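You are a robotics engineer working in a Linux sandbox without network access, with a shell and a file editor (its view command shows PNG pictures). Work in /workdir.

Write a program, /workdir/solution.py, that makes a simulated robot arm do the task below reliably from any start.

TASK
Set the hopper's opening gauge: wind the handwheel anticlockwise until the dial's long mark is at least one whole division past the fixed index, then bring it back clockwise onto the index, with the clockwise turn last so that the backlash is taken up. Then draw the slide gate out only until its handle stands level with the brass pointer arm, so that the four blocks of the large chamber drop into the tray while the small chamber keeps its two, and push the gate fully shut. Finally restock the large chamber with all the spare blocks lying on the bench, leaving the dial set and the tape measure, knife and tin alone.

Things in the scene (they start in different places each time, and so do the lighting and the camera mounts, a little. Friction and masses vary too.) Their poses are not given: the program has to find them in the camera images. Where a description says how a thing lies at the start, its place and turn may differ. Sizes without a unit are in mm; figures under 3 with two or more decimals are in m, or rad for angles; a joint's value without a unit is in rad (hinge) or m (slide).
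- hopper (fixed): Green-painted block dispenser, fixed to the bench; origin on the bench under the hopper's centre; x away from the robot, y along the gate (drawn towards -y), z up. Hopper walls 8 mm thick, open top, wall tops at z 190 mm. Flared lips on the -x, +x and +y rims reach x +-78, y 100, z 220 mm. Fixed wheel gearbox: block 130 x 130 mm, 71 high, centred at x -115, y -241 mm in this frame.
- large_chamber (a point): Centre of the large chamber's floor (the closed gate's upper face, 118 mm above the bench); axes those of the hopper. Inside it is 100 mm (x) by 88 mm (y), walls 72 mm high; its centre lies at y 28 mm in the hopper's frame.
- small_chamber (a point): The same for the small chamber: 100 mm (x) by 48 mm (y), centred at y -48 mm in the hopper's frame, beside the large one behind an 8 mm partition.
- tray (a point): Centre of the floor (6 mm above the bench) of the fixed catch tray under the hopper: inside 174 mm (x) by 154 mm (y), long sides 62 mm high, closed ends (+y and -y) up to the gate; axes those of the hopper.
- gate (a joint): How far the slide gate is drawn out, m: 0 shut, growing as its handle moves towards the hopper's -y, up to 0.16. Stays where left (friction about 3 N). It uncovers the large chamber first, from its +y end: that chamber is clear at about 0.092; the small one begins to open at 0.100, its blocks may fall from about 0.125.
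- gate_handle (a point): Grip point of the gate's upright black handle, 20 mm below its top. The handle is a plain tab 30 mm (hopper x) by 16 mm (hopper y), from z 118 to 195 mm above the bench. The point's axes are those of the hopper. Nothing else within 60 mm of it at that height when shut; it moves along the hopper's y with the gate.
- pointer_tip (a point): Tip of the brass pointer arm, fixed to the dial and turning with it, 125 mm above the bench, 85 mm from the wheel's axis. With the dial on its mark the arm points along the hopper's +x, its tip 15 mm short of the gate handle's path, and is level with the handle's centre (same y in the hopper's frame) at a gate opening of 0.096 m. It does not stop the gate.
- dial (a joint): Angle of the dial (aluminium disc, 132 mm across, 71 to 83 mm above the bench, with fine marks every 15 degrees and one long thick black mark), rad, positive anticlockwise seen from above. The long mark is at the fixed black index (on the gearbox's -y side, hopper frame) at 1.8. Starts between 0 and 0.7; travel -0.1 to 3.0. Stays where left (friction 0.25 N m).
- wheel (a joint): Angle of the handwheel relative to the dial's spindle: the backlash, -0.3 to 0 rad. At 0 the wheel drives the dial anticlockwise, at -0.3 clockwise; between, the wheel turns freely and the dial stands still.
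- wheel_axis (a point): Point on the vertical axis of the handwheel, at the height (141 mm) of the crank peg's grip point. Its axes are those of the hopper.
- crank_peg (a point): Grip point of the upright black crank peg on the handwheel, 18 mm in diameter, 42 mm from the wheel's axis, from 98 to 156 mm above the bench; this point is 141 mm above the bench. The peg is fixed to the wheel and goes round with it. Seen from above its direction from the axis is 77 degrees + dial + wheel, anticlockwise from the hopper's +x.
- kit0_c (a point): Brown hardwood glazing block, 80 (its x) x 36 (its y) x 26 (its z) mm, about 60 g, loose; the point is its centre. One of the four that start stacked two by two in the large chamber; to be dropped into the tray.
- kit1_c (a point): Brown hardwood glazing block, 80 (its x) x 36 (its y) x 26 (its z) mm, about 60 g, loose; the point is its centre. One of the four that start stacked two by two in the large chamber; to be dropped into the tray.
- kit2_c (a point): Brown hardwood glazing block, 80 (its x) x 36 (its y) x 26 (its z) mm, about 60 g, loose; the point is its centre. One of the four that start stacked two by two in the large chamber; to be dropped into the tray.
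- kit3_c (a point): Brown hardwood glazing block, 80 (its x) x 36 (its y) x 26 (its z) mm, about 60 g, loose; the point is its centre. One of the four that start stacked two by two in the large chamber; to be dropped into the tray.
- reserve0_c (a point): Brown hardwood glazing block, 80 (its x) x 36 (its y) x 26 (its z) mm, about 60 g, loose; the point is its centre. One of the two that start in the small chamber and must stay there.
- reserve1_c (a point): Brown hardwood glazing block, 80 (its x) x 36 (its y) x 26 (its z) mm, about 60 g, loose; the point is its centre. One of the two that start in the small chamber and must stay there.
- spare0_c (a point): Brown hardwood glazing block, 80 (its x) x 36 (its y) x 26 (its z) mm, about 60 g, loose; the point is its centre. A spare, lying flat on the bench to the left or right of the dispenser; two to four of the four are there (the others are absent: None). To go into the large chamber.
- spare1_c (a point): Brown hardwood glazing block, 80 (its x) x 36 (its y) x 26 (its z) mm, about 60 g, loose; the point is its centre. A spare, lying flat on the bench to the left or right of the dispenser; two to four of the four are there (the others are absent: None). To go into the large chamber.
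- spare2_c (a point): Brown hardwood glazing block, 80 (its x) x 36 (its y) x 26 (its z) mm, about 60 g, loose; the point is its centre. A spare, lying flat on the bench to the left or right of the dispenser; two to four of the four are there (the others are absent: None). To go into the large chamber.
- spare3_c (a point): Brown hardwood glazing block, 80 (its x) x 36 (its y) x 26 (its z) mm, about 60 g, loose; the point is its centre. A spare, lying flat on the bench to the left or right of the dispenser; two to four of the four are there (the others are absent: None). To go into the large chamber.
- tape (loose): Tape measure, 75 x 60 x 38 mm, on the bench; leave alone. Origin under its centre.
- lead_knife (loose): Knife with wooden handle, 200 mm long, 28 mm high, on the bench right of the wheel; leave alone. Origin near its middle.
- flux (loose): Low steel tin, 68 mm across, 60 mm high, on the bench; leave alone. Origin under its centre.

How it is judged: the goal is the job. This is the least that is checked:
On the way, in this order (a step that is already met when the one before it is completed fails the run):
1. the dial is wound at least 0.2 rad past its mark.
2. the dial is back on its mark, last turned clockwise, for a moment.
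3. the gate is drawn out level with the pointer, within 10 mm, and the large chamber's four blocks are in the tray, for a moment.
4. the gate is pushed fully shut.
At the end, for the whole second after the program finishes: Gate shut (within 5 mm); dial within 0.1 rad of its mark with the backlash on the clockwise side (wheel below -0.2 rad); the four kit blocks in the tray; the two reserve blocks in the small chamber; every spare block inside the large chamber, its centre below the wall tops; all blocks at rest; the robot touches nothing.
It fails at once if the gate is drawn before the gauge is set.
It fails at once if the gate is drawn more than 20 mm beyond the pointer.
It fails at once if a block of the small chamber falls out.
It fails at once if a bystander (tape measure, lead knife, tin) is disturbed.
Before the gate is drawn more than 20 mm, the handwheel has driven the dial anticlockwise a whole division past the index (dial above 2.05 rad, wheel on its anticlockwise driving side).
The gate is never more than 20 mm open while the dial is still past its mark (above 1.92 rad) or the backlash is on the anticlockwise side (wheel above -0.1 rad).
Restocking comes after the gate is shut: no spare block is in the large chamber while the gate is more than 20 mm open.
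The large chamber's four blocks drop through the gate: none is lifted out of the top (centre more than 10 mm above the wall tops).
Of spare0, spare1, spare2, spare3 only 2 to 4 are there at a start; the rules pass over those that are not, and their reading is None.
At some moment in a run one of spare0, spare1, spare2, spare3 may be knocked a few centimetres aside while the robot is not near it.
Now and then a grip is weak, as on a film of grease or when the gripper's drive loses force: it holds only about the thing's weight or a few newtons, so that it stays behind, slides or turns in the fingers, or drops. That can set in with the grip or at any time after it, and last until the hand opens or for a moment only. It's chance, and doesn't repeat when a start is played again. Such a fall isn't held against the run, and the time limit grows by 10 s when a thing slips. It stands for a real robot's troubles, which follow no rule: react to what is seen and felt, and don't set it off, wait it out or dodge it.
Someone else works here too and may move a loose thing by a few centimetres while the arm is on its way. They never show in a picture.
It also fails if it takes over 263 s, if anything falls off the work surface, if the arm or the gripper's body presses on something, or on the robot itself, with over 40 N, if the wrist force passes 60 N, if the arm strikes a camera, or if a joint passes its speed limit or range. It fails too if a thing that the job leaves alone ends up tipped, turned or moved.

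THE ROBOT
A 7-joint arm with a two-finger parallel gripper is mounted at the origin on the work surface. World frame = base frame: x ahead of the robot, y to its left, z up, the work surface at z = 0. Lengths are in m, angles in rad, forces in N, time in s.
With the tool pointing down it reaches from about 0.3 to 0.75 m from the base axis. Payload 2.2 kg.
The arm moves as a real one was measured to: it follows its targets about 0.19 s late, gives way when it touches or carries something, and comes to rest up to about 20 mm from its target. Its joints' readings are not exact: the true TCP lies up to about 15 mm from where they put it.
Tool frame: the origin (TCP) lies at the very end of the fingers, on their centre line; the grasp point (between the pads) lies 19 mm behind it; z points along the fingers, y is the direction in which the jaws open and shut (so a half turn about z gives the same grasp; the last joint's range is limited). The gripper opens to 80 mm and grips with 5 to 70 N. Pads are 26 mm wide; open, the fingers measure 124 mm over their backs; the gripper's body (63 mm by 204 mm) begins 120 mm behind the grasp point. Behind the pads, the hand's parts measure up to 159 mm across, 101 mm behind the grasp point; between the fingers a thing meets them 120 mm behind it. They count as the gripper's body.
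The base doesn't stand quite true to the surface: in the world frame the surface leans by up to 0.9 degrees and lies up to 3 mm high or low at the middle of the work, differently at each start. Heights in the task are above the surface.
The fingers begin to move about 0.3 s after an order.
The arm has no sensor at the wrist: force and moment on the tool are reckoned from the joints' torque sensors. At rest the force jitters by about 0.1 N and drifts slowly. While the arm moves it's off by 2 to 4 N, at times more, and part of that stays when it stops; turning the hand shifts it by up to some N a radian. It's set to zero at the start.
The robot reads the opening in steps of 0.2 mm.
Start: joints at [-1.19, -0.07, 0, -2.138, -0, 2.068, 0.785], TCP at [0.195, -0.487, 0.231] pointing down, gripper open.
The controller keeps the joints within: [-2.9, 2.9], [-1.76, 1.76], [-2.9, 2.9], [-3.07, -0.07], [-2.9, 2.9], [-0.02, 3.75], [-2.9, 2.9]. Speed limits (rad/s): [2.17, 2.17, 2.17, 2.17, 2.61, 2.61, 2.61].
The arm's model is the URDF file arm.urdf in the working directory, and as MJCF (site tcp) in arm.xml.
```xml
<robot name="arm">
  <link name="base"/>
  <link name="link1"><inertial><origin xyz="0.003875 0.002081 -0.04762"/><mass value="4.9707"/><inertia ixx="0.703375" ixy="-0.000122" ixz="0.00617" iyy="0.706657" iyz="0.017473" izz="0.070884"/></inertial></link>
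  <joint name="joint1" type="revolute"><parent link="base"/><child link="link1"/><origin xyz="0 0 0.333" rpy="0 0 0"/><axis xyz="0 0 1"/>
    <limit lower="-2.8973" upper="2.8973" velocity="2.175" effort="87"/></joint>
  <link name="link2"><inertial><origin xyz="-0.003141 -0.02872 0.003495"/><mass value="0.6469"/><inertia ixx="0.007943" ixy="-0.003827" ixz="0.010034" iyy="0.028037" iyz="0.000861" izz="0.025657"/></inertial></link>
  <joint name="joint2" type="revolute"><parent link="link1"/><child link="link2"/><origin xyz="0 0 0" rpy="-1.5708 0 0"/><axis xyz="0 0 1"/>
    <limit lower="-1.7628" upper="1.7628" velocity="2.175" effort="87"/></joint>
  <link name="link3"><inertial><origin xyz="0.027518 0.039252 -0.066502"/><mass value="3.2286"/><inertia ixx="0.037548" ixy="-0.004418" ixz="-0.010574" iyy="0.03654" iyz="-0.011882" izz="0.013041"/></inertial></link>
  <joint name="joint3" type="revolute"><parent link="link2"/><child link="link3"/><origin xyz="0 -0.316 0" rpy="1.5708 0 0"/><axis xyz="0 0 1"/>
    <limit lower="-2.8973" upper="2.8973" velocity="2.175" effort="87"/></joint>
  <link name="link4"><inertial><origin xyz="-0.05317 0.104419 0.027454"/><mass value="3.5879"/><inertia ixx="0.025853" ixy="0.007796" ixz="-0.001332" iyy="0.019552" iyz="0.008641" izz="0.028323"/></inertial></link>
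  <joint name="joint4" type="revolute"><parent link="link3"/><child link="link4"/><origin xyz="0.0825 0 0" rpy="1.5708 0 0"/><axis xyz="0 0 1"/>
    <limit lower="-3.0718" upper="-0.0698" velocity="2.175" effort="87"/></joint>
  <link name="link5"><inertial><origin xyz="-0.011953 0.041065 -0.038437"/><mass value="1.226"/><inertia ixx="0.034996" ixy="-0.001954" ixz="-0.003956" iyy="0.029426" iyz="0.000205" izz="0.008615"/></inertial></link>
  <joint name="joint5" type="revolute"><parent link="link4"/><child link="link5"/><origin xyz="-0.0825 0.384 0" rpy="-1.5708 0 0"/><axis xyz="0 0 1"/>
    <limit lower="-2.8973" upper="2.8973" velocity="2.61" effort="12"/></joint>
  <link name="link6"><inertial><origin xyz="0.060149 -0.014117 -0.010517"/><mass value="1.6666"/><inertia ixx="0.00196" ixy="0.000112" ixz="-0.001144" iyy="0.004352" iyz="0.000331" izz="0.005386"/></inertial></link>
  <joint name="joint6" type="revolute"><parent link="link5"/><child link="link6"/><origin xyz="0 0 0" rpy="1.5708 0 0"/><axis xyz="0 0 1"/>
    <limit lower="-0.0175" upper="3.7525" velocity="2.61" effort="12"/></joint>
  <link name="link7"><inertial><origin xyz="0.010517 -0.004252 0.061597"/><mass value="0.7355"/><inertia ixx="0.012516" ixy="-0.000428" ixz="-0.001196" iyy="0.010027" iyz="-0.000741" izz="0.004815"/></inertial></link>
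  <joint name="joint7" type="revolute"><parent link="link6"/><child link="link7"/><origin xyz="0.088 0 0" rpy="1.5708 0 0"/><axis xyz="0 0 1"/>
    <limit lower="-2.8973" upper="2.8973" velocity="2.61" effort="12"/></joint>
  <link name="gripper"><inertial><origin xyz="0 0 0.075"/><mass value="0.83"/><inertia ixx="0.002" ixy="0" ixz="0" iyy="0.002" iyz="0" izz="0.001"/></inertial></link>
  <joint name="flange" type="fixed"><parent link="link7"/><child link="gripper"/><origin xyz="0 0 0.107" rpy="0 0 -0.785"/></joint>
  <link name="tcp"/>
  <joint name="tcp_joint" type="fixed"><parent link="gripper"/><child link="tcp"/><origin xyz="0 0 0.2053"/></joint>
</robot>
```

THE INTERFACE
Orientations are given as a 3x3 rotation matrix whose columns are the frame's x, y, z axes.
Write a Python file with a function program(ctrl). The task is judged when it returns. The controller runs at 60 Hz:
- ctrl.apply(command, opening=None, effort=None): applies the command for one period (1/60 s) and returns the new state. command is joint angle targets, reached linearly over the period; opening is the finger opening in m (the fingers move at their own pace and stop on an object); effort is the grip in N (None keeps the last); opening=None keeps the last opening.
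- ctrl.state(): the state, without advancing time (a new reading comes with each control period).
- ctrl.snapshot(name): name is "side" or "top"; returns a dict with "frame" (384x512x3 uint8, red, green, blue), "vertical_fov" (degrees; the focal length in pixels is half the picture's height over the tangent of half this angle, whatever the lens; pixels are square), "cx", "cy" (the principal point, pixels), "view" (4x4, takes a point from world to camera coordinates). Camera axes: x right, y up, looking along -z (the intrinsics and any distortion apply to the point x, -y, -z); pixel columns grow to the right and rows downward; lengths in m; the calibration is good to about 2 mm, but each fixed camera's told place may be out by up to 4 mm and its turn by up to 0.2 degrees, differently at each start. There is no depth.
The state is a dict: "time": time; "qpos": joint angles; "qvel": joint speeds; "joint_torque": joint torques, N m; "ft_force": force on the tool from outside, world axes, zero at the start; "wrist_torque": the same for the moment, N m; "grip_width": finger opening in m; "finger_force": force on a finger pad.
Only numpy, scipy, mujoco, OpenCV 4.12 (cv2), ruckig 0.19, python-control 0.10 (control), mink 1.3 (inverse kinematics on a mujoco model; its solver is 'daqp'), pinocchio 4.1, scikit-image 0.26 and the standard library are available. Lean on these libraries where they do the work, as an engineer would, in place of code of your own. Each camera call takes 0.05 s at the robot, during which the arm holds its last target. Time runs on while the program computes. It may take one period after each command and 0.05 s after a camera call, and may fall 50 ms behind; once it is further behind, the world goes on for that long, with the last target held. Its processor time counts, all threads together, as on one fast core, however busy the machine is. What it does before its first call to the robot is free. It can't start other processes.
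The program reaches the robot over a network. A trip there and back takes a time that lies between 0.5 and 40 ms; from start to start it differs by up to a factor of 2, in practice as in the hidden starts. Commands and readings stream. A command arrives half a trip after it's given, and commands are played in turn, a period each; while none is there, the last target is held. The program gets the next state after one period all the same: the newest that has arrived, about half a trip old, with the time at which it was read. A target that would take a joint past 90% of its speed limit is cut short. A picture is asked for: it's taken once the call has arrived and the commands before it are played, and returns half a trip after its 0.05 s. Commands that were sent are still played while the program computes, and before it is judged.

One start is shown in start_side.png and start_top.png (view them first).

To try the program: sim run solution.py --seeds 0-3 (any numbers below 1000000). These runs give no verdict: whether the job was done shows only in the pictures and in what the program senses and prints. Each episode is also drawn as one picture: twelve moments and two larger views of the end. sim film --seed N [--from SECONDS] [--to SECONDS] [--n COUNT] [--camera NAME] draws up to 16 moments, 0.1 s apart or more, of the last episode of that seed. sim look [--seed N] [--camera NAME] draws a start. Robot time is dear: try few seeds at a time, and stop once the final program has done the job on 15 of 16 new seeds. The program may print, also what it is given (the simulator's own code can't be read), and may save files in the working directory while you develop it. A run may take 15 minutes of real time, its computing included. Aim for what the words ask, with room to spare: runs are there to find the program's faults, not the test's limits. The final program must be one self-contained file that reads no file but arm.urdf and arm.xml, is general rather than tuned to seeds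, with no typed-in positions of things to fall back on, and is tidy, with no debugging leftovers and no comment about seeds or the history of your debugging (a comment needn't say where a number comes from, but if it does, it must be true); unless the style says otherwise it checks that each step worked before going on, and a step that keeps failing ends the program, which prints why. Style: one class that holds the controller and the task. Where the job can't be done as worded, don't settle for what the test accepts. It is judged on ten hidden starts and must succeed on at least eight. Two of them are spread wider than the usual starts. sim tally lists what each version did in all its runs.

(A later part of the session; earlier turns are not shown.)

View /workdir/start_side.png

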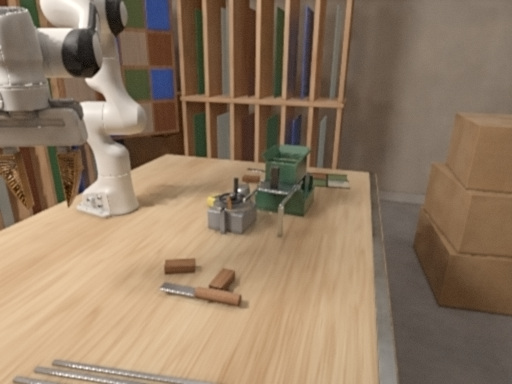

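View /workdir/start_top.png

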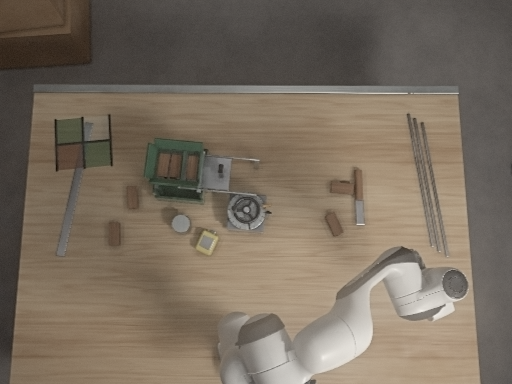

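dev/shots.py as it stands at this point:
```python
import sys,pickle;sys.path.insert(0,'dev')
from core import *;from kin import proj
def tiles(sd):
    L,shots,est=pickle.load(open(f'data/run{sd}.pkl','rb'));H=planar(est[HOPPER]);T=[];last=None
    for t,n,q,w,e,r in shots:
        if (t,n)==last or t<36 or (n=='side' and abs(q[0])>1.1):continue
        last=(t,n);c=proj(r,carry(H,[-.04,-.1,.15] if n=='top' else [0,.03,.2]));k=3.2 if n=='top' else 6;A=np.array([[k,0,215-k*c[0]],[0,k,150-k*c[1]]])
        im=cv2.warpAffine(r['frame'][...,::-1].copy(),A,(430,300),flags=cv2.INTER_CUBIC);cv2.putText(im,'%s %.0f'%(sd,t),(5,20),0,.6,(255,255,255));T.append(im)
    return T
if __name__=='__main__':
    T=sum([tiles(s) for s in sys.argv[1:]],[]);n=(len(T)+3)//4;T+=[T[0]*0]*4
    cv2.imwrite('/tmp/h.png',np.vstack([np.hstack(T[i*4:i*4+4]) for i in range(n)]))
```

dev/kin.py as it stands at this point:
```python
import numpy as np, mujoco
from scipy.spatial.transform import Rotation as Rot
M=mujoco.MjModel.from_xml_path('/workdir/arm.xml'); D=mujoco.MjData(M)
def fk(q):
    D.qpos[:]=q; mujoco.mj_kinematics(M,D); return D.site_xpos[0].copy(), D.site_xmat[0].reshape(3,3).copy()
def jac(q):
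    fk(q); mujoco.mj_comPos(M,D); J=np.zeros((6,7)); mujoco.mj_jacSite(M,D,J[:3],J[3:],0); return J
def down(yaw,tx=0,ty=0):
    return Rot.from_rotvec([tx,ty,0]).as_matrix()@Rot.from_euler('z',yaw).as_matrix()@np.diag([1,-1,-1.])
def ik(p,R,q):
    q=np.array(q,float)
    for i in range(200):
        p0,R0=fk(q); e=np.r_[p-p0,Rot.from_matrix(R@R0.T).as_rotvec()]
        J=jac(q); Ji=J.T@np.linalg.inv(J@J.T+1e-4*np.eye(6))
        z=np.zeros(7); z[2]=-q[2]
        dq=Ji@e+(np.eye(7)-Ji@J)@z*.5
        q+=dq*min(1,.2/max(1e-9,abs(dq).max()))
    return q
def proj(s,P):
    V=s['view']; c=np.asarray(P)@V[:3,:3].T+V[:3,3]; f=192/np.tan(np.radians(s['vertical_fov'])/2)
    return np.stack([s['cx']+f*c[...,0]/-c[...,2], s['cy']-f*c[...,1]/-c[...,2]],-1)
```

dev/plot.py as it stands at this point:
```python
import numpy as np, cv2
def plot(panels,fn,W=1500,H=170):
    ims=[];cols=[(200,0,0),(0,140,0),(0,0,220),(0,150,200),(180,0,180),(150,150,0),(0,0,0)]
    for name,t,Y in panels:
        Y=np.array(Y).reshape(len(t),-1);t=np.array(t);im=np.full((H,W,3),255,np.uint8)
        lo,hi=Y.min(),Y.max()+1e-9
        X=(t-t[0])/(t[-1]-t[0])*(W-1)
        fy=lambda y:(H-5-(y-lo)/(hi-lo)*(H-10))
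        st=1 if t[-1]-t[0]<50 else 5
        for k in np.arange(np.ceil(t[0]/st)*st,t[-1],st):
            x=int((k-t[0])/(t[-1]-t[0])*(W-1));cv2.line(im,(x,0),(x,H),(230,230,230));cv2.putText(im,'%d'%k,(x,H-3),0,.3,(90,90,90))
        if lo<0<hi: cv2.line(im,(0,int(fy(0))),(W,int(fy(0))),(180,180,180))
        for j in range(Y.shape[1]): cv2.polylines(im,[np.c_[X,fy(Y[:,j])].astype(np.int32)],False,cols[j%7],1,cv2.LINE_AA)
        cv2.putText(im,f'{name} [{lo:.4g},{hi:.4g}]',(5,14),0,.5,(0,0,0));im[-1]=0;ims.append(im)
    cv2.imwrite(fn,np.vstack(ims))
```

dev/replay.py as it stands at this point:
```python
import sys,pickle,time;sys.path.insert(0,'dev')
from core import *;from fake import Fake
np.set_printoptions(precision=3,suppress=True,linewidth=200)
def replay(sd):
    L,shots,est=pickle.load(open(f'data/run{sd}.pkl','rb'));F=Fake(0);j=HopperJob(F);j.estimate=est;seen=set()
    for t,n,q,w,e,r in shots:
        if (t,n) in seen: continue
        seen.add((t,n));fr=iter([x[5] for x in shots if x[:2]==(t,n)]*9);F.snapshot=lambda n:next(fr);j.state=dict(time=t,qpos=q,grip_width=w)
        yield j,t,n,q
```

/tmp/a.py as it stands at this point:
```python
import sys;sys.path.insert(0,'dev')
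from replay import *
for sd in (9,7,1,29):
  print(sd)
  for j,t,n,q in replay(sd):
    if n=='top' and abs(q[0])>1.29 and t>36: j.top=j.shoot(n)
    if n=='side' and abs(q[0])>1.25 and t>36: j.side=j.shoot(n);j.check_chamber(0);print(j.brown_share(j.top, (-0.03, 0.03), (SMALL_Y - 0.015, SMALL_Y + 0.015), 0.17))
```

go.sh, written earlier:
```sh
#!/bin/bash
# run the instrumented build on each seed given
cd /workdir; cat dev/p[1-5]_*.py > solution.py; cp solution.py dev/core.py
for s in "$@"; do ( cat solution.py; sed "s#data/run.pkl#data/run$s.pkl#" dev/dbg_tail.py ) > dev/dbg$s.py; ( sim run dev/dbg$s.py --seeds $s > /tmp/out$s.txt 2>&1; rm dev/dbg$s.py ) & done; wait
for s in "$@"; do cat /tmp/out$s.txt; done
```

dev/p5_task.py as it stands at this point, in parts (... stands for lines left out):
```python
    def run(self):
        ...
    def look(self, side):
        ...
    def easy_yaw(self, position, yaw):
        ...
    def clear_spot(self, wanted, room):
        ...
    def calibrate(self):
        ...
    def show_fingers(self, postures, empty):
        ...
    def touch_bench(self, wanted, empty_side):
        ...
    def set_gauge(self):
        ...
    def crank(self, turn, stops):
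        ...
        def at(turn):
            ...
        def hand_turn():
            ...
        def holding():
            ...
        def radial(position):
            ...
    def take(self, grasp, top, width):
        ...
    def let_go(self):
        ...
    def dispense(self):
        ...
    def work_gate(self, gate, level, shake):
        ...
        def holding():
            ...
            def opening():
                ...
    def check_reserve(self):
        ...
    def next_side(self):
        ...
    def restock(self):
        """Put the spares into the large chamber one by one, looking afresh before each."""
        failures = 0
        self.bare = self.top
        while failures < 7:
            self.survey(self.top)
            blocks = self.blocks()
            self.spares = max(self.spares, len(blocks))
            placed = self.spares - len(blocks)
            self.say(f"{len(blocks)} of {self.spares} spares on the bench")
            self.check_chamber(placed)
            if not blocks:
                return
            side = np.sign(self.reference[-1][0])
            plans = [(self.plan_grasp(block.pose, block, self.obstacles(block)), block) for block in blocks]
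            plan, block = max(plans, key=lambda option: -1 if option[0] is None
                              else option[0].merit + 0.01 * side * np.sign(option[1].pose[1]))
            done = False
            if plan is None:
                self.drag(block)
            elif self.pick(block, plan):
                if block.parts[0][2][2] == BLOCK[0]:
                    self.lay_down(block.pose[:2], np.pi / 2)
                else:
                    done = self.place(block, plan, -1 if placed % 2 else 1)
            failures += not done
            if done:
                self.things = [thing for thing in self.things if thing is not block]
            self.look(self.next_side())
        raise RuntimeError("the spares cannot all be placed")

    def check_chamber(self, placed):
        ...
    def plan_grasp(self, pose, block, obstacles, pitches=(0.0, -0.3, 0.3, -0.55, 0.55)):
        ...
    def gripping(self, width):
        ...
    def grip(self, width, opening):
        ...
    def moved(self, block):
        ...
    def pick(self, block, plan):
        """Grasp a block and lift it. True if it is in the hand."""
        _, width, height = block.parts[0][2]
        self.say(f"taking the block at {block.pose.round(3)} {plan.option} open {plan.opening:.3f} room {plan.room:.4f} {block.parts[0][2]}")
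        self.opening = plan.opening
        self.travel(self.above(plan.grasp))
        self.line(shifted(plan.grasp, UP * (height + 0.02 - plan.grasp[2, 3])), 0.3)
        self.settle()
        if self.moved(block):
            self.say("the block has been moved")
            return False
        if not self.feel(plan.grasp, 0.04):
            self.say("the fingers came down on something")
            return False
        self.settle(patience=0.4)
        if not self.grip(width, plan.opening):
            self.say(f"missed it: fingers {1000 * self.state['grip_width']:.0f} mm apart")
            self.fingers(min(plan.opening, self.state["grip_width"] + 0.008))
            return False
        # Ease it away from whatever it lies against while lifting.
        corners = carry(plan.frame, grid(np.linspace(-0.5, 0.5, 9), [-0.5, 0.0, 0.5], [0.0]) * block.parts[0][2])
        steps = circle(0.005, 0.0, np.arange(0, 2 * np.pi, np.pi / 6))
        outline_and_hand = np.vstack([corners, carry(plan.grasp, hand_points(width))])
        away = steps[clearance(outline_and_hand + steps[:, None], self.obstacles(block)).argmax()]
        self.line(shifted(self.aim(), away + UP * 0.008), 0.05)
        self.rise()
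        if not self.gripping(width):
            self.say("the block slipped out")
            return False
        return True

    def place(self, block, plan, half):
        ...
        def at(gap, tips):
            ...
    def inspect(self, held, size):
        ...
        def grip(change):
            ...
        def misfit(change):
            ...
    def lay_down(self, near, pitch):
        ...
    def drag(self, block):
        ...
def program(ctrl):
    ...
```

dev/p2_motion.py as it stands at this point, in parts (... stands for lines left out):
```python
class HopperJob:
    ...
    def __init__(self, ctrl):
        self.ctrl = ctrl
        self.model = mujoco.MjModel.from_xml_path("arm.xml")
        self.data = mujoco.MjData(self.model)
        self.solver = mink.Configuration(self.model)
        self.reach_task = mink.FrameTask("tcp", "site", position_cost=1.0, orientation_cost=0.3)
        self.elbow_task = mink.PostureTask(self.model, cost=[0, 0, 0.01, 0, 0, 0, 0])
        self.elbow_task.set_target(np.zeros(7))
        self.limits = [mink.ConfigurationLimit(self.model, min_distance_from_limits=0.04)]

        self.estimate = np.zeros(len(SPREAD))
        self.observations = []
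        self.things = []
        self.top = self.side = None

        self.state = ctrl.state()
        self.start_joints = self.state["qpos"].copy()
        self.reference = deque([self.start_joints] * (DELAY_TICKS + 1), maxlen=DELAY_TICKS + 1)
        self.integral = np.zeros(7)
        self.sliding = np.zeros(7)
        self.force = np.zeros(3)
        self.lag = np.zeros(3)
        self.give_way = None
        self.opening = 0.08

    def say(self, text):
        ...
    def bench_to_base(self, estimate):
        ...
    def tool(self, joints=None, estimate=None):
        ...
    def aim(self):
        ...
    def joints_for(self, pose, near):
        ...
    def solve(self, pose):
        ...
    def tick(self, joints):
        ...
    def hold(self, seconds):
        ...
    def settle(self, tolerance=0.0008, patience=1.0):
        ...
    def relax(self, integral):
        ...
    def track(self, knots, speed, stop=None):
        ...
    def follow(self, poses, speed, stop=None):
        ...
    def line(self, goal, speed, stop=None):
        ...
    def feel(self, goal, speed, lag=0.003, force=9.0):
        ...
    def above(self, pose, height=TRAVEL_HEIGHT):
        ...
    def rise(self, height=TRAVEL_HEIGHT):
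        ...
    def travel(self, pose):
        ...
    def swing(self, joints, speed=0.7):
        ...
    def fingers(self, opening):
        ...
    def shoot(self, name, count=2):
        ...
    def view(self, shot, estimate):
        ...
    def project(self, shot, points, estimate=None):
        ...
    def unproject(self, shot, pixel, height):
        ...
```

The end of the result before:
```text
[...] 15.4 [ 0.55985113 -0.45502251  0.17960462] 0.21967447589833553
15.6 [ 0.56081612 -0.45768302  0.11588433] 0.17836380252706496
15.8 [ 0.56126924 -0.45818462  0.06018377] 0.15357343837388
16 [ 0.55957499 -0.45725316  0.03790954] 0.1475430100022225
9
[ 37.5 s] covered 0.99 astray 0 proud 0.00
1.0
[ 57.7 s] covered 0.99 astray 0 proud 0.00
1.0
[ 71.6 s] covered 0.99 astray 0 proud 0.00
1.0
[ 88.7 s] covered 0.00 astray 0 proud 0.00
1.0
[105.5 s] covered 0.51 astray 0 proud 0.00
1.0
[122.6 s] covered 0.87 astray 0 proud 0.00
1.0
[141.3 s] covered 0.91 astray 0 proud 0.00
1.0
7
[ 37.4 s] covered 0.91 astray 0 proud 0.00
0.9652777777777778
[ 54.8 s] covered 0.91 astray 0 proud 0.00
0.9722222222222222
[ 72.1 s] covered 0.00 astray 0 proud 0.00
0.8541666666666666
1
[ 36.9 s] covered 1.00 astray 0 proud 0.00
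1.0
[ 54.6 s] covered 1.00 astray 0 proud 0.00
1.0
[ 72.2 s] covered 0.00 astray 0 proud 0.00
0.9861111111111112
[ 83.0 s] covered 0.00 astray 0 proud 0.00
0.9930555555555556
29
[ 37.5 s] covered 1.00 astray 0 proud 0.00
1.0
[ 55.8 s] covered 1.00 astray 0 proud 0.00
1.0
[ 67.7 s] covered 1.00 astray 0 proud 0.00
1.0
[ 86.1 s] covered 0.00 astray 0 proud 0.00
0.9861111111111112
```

```bash
cd /workdir; python - <<'E'
s=open('/workdir/dev/p5_task.py').read()
s=s.replace('''        self.line(shifted(plan.grasp, UP * (height + 0.02 - plan.grasp[2, 3])), 0.3)
        self.settle()
        if self.moved(block):
            self.say("the block has been moved")
            return False
''','''        self.line(shifted(plan.grasp, UP * (height + 0.065 - plan.grasp[2, 3])), 0.3)
        if self.moved(block) and self.false_starts < 2:
            self.say("the block has been moved")
            self.false_starts += 1
            return False
        self.line(shifted(plan.grasp, UP * (height + 0.014 - plan.grasp[2, 3])), 0.15)
        self.settle()
''').replace("        self.bare = self.top\n","")
open('/workdir/dev/p5_task.py','w').write(s)
s=open('/workdir/dev/p2_motion.py').read()
s=s.replace("        self.top = self.side = None\n","        self.top = self.side = None\n        self.dial = None\n        self.spares = 0\n        self.false_starts = 0\n")
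open('/workdir/dev/p2_motion.py','w').write(s)
E
time dev/go.sh 7 1 29; python dev/shots.py 7 1 29
```

View /tmp/h.png

```text
seed 7: ran (125.95 s, 1.62 s of it while the program computed)
  peaks (forces smoothed over 0.04 s; joint_speed as a share of its limit): {'wrist_N': 11.4, 'joint_speed': 0.59}; upsets: ['spare2 knocked at 29.2 s']
  printed:
    [  0.0 s] hopper at [ 0.575  0.199 -0.053], 2 spares
    [ 39.0 s] dial 0.419, wheel -0.09
    [ 51.5 s] crank turned to [2.325 1.476]
    [ 56.4 s] dial 1.782, wheel -0.24
    [ 56.4 s] gate 0.5 mm open, large chamber 91% covered
    [ 66.0 s] gate drawn 98.1 mm, pointer at 97.5 mm
    [ 69.6 s] gate pushed back to -1.4 mm
    [ 74.3 s] gate 0.5 mm open, large chamber 0% covered
    [ 74.3 s] 2 of 2 spares on the bench
    [ 74.3 s] covered 0.00 astray 0 proud 0.00
    [ 74.3 s] taking the block at [ 0.294 -0.343  1.175] [0.    0.    0.018] open 0.064 room 0.1190 [0.08  0.036 0.026]
    [ 78.6 s] side check [ 6.00000000e-01 -1.11022302e-16] 0.057 [-1.11022302e-16  2.00000000e-01]
    [ 88.6 s] in hand [ 0.0013  0.0017 -0.0066] cost 0.610 vs 0.627
    [ 93.7 s] 1 of 2 spares on the bench
    [ 93.7 s] covered 0.44 astray 0 proud 0.00
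    [ 93.7 s] sliding the block at [0.521 0.349 0.133] by [0.    0.088]
    [106.1 s] 1 of 2 spares on the bench
    [106.1 s] covered 0.44 astray 0 proud 0.00
    [106.1 s] taking the block at [0.527 0.44  0.107] [0.    0.    0.018] open 0.064 room 0.0285 [0.08  0.036 0.026]
    [109.8 s] side check [-2.5  2.5] 0.012 [-1.4  0.5]
    [118.7 s] in hand [ 0.0029  0.0031 -0.0465] cost 0.598 vs 0.688
    [124.3 s] 0 of 2 spares on the bench
    [124.3 s] covered 0.84 astray 0 proud 0.00
    [124.3 s] done
    est [  0.1   5.8   6.8  -4.5  24.1  -6.3   0.   11.7  -7.   -0.3 573.8 201.3 -51.9   0.5   0.2   1.    1.1   0.3  -2.    1.   -0.1  -1.2  -0.6   2.1   0.7]
    res [-0.3  0.2 -0.3  0.5 -0.3  1.5  0.4  1.3 -0.3 -1.  -0.6 -0.1  0.5  0.7 -0.2  0.5  1.3  0.4 -0.5 -0.1 -0.2  0.2  0.5  1.  -2.5 -0.8 -0.3 -0.   0.4 -0.5  0.1]
seed 7 drawn, picture: /workdir/pics/film_51_7.png
1 run
seed 1: ran (176.91 s, 2.27 s of it while the program computed)
  peaks (forces smoothed over 0.04 s; joint_speed as a share of its limit): {'wrist_N': 11.07, 'joint_speed': 0.59}; upsets: ['spare2 knocked at 38.7 s']
  printed:
    [  0.0 s] hopper at [0.625 0.267 0.194], 4 spares
    [ 39.1 s] dial 0.318, wheel -0.20
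    [ 52.1 s] crank turned to [2.325 1.477]
    [ 57.0 s] dial 1.802, wheel -0.29
    [ 57.0 s] gate 1.0 mm open, large chamber 99% covered
    [ 66.8 s] gate drawn 96.0 mm, pointer at 95.8 mm
    [ 70.3 s] gate pushed back to -0.5 mm
    [ 74.9 s] gate 1.0 mm open, large chamber 0% covered
    [ 74.9 s] 4 of 4 spares on the bench
    [ 74.9 s] covered 0.00 astray 0 proud 0.00
    [ 74.9 s] taking the block at [0.503 0.494 2.516] [0.    0.    0.018] open 0.064 room 0.0665 [0.08  0.036 0.026]
    [ 78.9 s] side check [0.7 0.2] 0.031 [-9.00000000e-01 -1.11022302e-16]
    [ 84.9 s] the block slipped out
    [ 86.5 s] 4 of 4 spares on the bench
    [ 86.5 s] covered 0.00 astray 0 proud 0.00
    [ 86.5 s] taking the block at [0.504 0.501 2.539] [0.    0.    0.018] open 0.064 room 0.0730 [0.08  0.036 0.026]
    [ 89.9 s] side check [0.5 0.7] 0.031 [-1.8 -1. ]
    [ 89.9 s] the block has been moved
    [ 92.8 s] 4 of 4 spares on the bench
    [ 92.8 s] covered 0.00 astray 0 proud 0.00
    [ 92.8 s] taking the block at [0.504 0.501 2.538] [0.    0.    0.018] open 0.064 room 0.0730 [0.08  0.036 0.026]
    [ 96.2 s] side check [0.4 0.7] 0.031 [-0.6 -0.5]
    [105.8 s] in hand [ 0.0005 -0.0011  0.0344] cost 0.406 vs 0.421
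    [110.8 s] 3 of 4 spares on the bench
    [110.8 s] covered 0.60 astray 0 proud 0.00
    [110.8 s] taking the block at [0.415 0.305 2.553] [0.    0.    0.018] open 0.064 room 0.0265 [0.08  0.036 0.026]
    [115.2 s] side check [ 1.10000000e+00 -1.11022302e-16] 0.049 [-0.1 -0.1]
    [120.8 s] the block slipped out
    [122.2 s] 3 of 4 spares on the bench
    [122.2 s] covered 0.59 astray 0 proud 0.00
    [122.2 s] taking the block at [0.414 0.308 2.566] [0.    0.    0.018] open 0.064 room 0.0273 [0.08  0.036 0.026]
    [125.3 s] side check [ 1.10000000e+00 -1.11022302e-16] 0.050 [-0.2 -0.1]
    [134.9 s] in hand [ 0.0046  0.0005 -0.0076] cost 0.360 vs 0.539
    [140.6 s] 2 of 4 spares on the bench
    [140.6 s] covered 0.92 astray 0 proud 0.00
    [140.6 s] taking the block at [ 0.414 -0.494  2.807] [0.    0.    0.018] open 0.064 room 0.1210 [0.08  0.036 0.026]
    [143.6 s] side check [ 1.3 -0.7] 0.066 [-0.2  0.1]
    [152.6 s] in hand [-0.0034 -0.0001 -0.0163] cost 0.456 vs 0.498
    [158.4 s] 1 of 4 spares on the bench
    [158.4 s] covered 0.94 astray 0 proud 0.00
    [158.4 s] taking the block at [ 0.52  -0.285  1.875] [-0.016 -0.3    0.013] open 0.046 room 0.0054 [0.08  0.036 0.026]
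    [161.6 s] side check [ 0.4 -0.5] 0.059 [ 0.1 -0.6]
    [169.6 s] in hand [0.0023 0.0027 0.0531] cost 0.443 vs 0.518
    [175.3 s] 0 of 4 spares on the bench
    [175.3 s] covered 1.00 astray 0 proud 0.00
    [175.3 s] done
    est [ -0.9   6.    7.2  -1.6  25.4 -12.6  -0.   -1.2  11.4  -0.7 629.4 260.2 191.9  -2.2   2.6   1.1  -2.   -2.1  -3.7  -0.4  -1.2  -1.6   0.4   0.3   1.8]
    res [ 0.6  0.7 -0.6  1.3 -0.3  0.6  1.5 -0.3 -0.9  2.8 -1.9 -0.8  0.6  0.5  0.2  1.7  1.5 -0.6  0.1 -0.1 -0.3 -0.2  0.4  0.5 -1.7 -1.  -0.  -1.3  0.5  0.3  0.1]
seed 1 drawn, picture: /workdir/pics/film_52_1.png
1 run
seed 29: ran (157.28 s, 1.78 s of it while the program computed)
  peaks (forces smoothed over 0.04 s; joint_speed as a share of its limit): {'wrist_N': 11.38, 'joint_speed': 0.57}; upsets: ['spare1 knocked at 22.1 s']
  printed:
    [  0.0 s] hopper at [ 0.535  0.048 -0.031], 4 spares
    [ 39.0 s] dial 0.220, wheel -0.19
    [ 51.9 s] crank turned to [2.326 1.478]
    [ 57.2 s] dial 1.780, wheel -0.32
    [ 57.2 s] gate 0.5 mm open, large chamber 100% covered
    [ 67.0 s] gate drawn 97.9 mm, pointer at 97.7 mm
    [ 70.6 s] gate pushed back to -0.4 mm
    [ 75.5 s] gate 0.5 mm open, large chamber 0% covered
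    [ 75.5 s] 4 of 4 spares on the bench
    [ 75.5 s] covered 0.00 astray 0 proud 0.00
    [ 75.5 s] taking the block at [0.395 0.465 2.144] [0.    0.    0.018] open 0.064 room 0.1100 [0.08  0.036 0.026]
    [ 78.9 s] side check [-2.5  2.5] 0.004 [-3.3  4.5]
    [ 84.6 s] the block slipped out
    [ 85.8 s] 4 of 4 spares on the bench
    [ 85.8 s] covered 0.00 astray 0 proud 0.00
    [ 85.8 s] taking the block at [0.395 0.47  2.166] [0.    0.    0.018] open 0.064 room 0.1130 [0.08  0.036 0.026]
    [ 88.7 s] side check [-2.5 -0.5] 0.001 [-3.6  4.5]
    [ 97.6 s] in hand [-0.0027  0.0001 -0.0274] cost 0.821 vs 0.844
    [102.8 s] 3 of 4 spares on the bench
    [102.8 s] covered 0.40 astray 0 proud 0.00
    [102.8 s] taking the block at [0.582 0.278 2.238] [0.    0.    0.018] open 0.064 room 0.0427 [0.08  0.036 0.026]
    [106.9 s] side check [ 1.3 -2.4] 0.008 [-5.00000000e-01 -1.11022302e-16]
    [116.3 s] in hand [-0.0069 -0.0012 -0.0461] cost 0.713 vs 0.978
    [121.8 s] 2 of 4 spares on the bench
    [121.8 s] covered 0.93 astray 0 proud 0.00
    [121.8 s] taking the block at [ 0.544 -0.439  1.996] [0.    0.    0.018] open 0.064 room 0.0531 [0.08  0.036 0.026]
    [125.0 s] side check [-0.4  0.8] 0.041 [0.3 0.3]
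    [133.6 s] in hand [-0.0031  0.0017 -0.0493] cost 0.694 vs 0.746
    [139.1 s] 1 of 4 spares on the bench
    [139.1 s] covered 0.94 astray 0 proud 0.00
    [139.1 s] taking the block at [ 0.354 -0.366  1.674] [0.    0.    0.018] open 0.064 room 0.0570 [0.08  0.036 0.026]
    [141.9 s] side check [0.9 0.3] 0.049 [ 0.2 -0.2]
    [150.2 s] in hand [-0.0066  0.0006 -0.0546] cost 0.696 vs 0.933
    [155.7 s] 0 of 4 spares on the bench
    [155.7 s] covered 0.99 astray 0 proud 0.00
    [155.7 s] done
    est [  3.4   1.3   3.9 -10.7  20.9  -4.3   0.  -15.9  -1.2  -0.3 538.   45.  -38.8  -0.6   0.1   1.6  -0.3  -0.3  -1.5   0.6  -0.3  -1.6  -0.6   1.9   1.5]
    res [ 0.3 -0.1 -1.6  3.   1.8  0.4 -0.3  0.1 -0.5 -0.4 -1.9 -0.7  0.7  0.7 -0.   0.2  0.7  0.1 -0.7  0.1 -0.1  0.1 -0.   1.5 -0.1 -0.4  0.  -1.  -0.1  0.4 -0.1]
seed 29 drawn, picture: /workdir/pics/film_50_29.png
1 run

real	2m35.290s
user	0m0.119s
sys	0m0.037s
```

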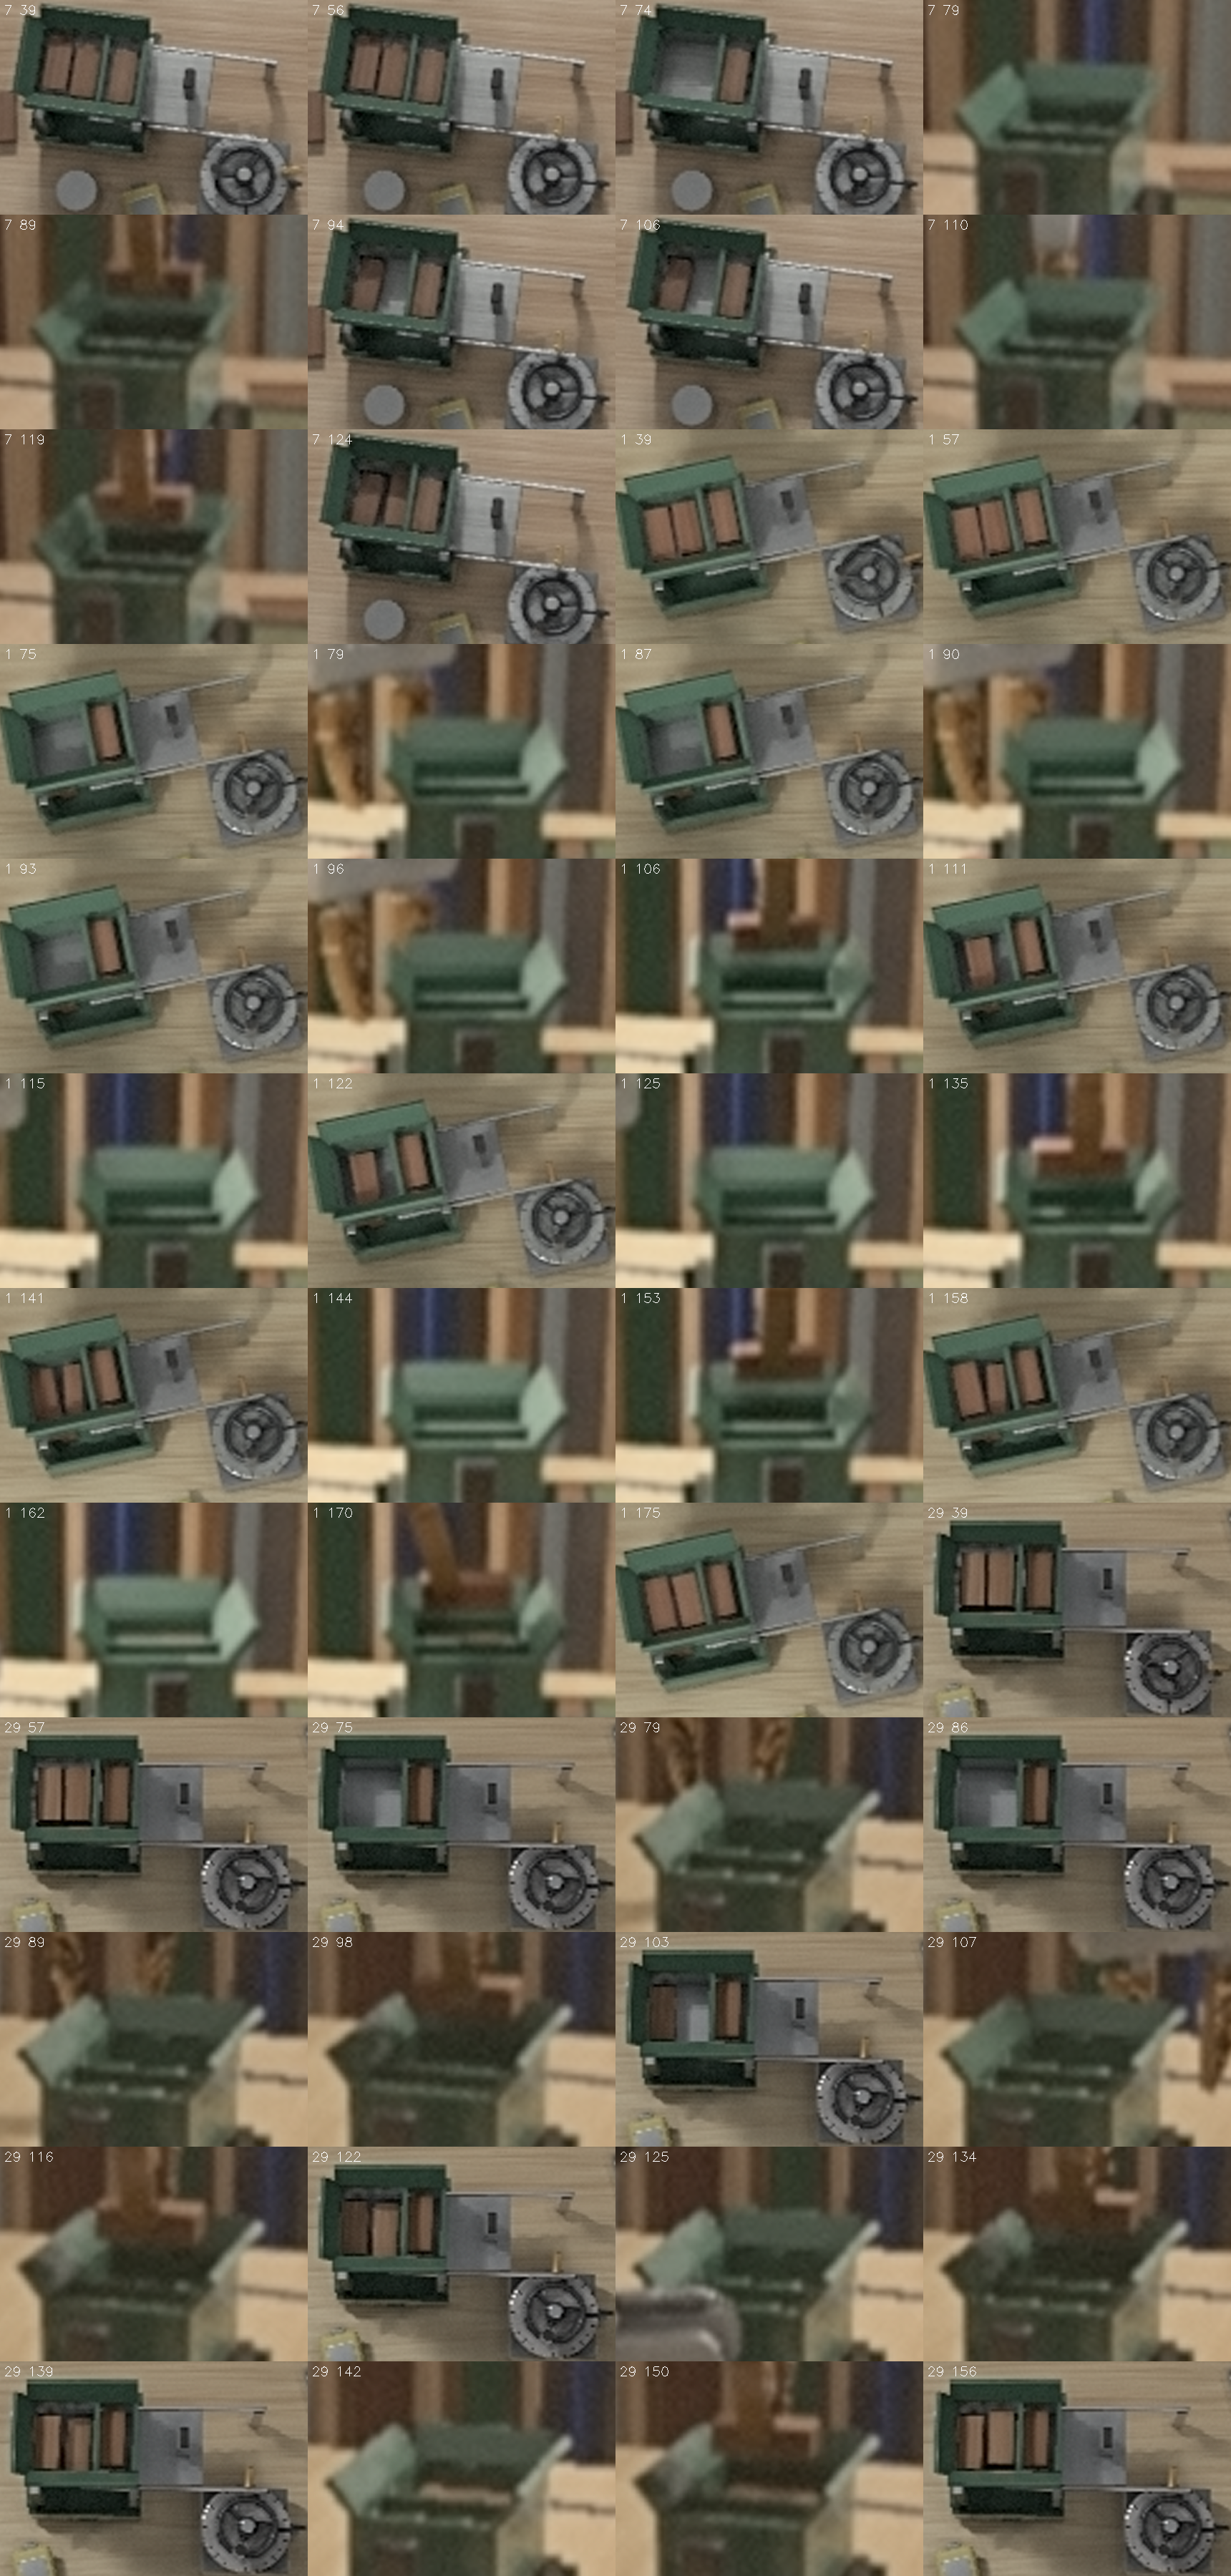

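```bash
cd /workdir; cat > dev/slip.py <<'E'
import sys;sys.path.insert(0,'dev')
from kin import *;from plot import *;import pickle
P=[]
for sd in sys.argv[1:]:
    L,shots,est=pickle.load(open(f'data/run{sd}.pkl','rb'));L=L[L[:,0]>39];t=L[:,0]
    z=np.array([fk(q+est[:7])[0][2] for q in L[:,1:8]])
    P.append((sd+' z(blue) w(green) ff(red)',t,np.c_[z*150,L[:,14]*600,L[:,15]]))
plot(P,'/tmp/p.png',W=1900,H=200)
E
python dev/slip.py 1 29 7
```

View /tmp/p.png

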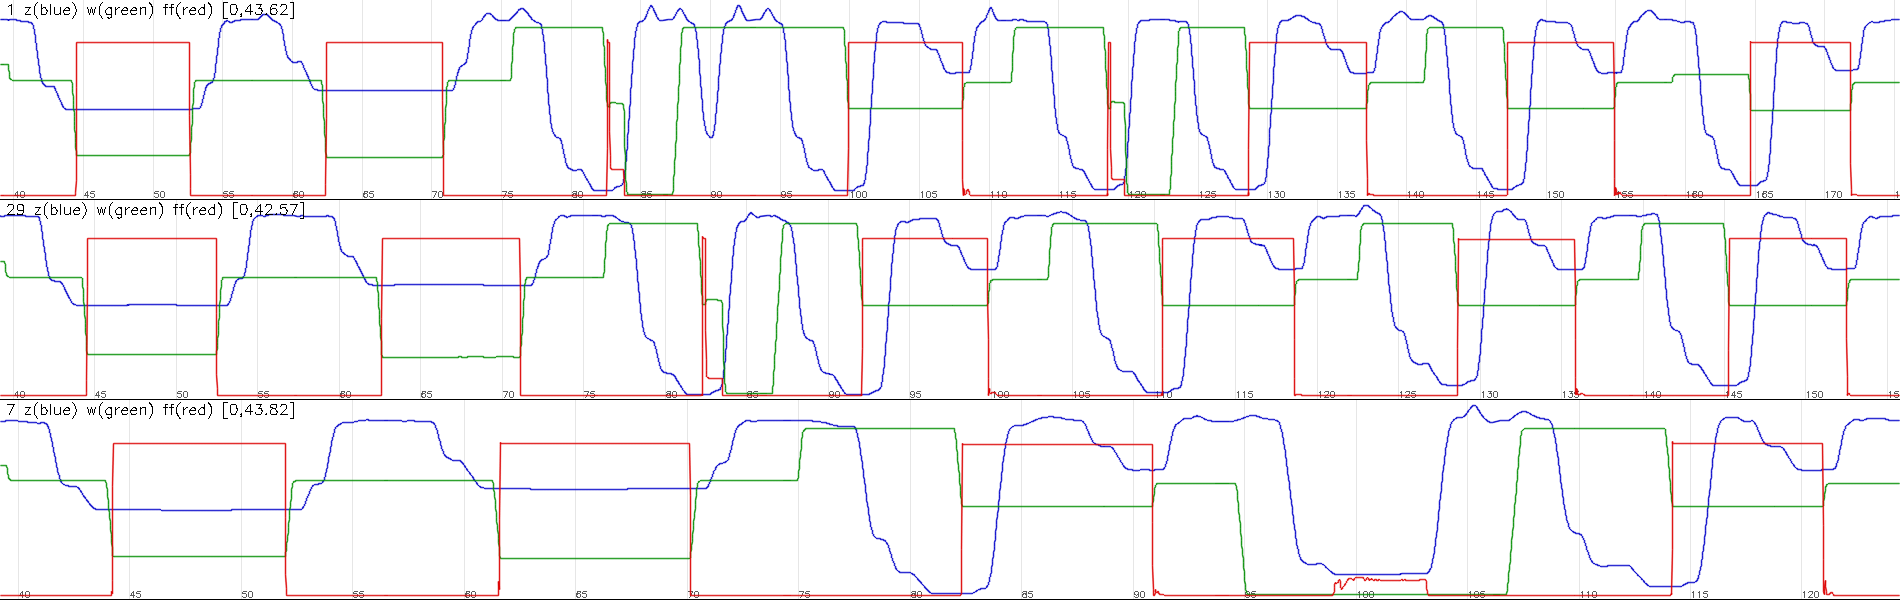

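```bash
cd /workdir; cat > dev/land.py <<'E'
import sys;sys.path.insert(0,'dev')
from replay import *
for sd in sys.argv[1:]:
  for j,t,n,q in replay(sd):
    if n=='top' and abs(q[0])>1.29 and t>70: top=j.shoot(n);last=t
  j.survey(top);final={x.name:x.pose for x in j.things}
  n=int(open(f'/tmp/out{sd}.txt').read().split('hopper at')[1].split('],')[1].split()[0])
  zs=[.118+.026*((n+1)//2),.118+.026*(n//2)]
  px=j.project(top,carry(j.hopper(),grid(np.linspace(-.056,.056,40),np.linspace(-.02,.076,36),[.16])));seen=sample(top.red,px)
  def f(p):
    L=[coverage(px,j.project(top,carry(j.hopper()@planar(p[3*i:3*i+3]),box((0,0,zs[i]),(.08,.036,0))))) for i in range(2)]
    A=np.column_stack(L+[px[:,0]*0+1]);return A@np.linalg.lstsq(A,seen,rcond=None)[0]-seen
  r=least_squares(f,[0,.05,0,0,.006,0],x_scale=[.01,.01,.2]*2)
  for j0,t,nn,q in replay(sd):
    if nn=='top': j0.things=[];j0.survey(j0.shoot(nn));break
  print(sd,n,'top blocks',(r.x*[1e3,1e3,1]*1 if 0 else (r.x*([1e3,1e3,57]*2)).round(1)),'bystander change mm/deg',{x.name:((final[x.name]-x.pose)*[1e3,1e3,57]).round(1).tolist() for x in j0.things if x.name!='block'})
E
python dev/land.py 7 1 29; cat > /tmp/a.py <<'E'
import sys,re;sys.path.insert(0,'dev')
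from replay import *
for sd in (7,1,29):
  P=[np.array(m.split(),float) for m in re.findall(r'taking the block at \[([^\]]*)\]',open(f'/tmp/out{sd}.txt').read())];k=0
  for j,t,n,q in replay(sd):
    if n=='side' and t>60:
      s=j.shoot(n,1 if j.tool()[2,3]<.12 else 2)
      if j.tool()[2,3]>.25: j.side=s
      elif j.tool()[2,3]<.12:
        o=[];edge,normals=outline(j.project(j.side,carry(planar(P[k]),box((0,0,0),BLOCK))));then,st=slide(j.side.redness,edge,normals,2)
        for d in ([0,0],[.02,0],[0,.02]):
          sh=j.project(s,[*(P[k][:2]+d),0])-j.project(s,[*P[k][:2],0]);now,b=slide(s.redness,edge+then+sh,normals,4);o+=[np.linalg.norm(now),(b-contrast(s.redness,edge+then+sh,normals))/st]
        print(sd,P[k],round(st,3),np.array(o));k+=1
E
python /tmp/a.py
```

```text
7 2 top blocks [ 4.2 52.2 -1.9  7.6 12.8  0. ] bystander change mm/deg {'knife': [-0.1, -0.1, 0.1], 'tin': [0.0, 0.0, 0.0], 'tape': [0.0, 0.0, 0.0]}
1 4 top blocks [ 2.7 47.6 -0.9 -1.   8.5  0.6] bystander change mm/deg {'knife': [0.4, -0.1, -0.1], 'tin': [0.0, 0.0, 0.0], 'tape': [0.0, 0.0, 0.0]}
29 4 top blocks [-1.3 49.8  0.8  2.3 10.4 -0.8] bystander change mm/deg {'knife': [0.2, 0.1, -0.2], 'tin': [0.0, 0.0, 0.0], 'tape': [0.0, 0.0, 0.0]}
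7 [ 0.294 -0.343  1.175] 0.057 [0.    0.    4.632 0.699 5.59  0.615]
7 [0.527 0.44  0.107] 0.011 [1.581 0.339 4.504 1.398 2.921 0.843]
1 [0.503 0.494 2.516] 0.031 [0.9   0.027 4.504 0.913 2.202 0.32 ]
1 [0.504 0.501 2.539] 0.031 [1.3   0.044 4.518 0.765 2.154 0.264]
1 [0.504 0.501 2.538] 0.031 [1.063 0.033 4.54  0.96  1.746 0.272]
1 [0.415 0.305 2.553] 0.049 [0.5   0.01  4.528 0.542 2.081 0.386]
1 [0.414 0.308 2.566] 0.05 [0.1   0.002 4.51  0.497 2.14  0.4  ]
1 [ 0.414 -0.494  2.807] 0.066 [0.316 0.004 4.554 0.49  6.364 0.851]
1 [ 0.52  -0.285  1.875] 0.06 [0.51  0.005 4.81  0.706 4.272 0.714]
29 [0.395 0.465 2.144] -0.0 [  4.743 -19.243   3.677 -25.395   4.3   -23.85 ]
29 [0.395 0.47  2.166] 0.001 [ 5.701 17.268  5.24  12.277  6.364 11.61 ]
29 [0.582 0.278 2.238] 0.008 [0.5   0.023 5.248 0.868 2.343 0.58 ]
29 [ 0.544 -0.439  1.996] 0.041 [0.361 0.007 4.54  0.261 5.354 0.787]
29 [ 0.354 -0.366  1.674] 0.049 [0.224 0.003 4.847 0.557 5.381 0.558]
```

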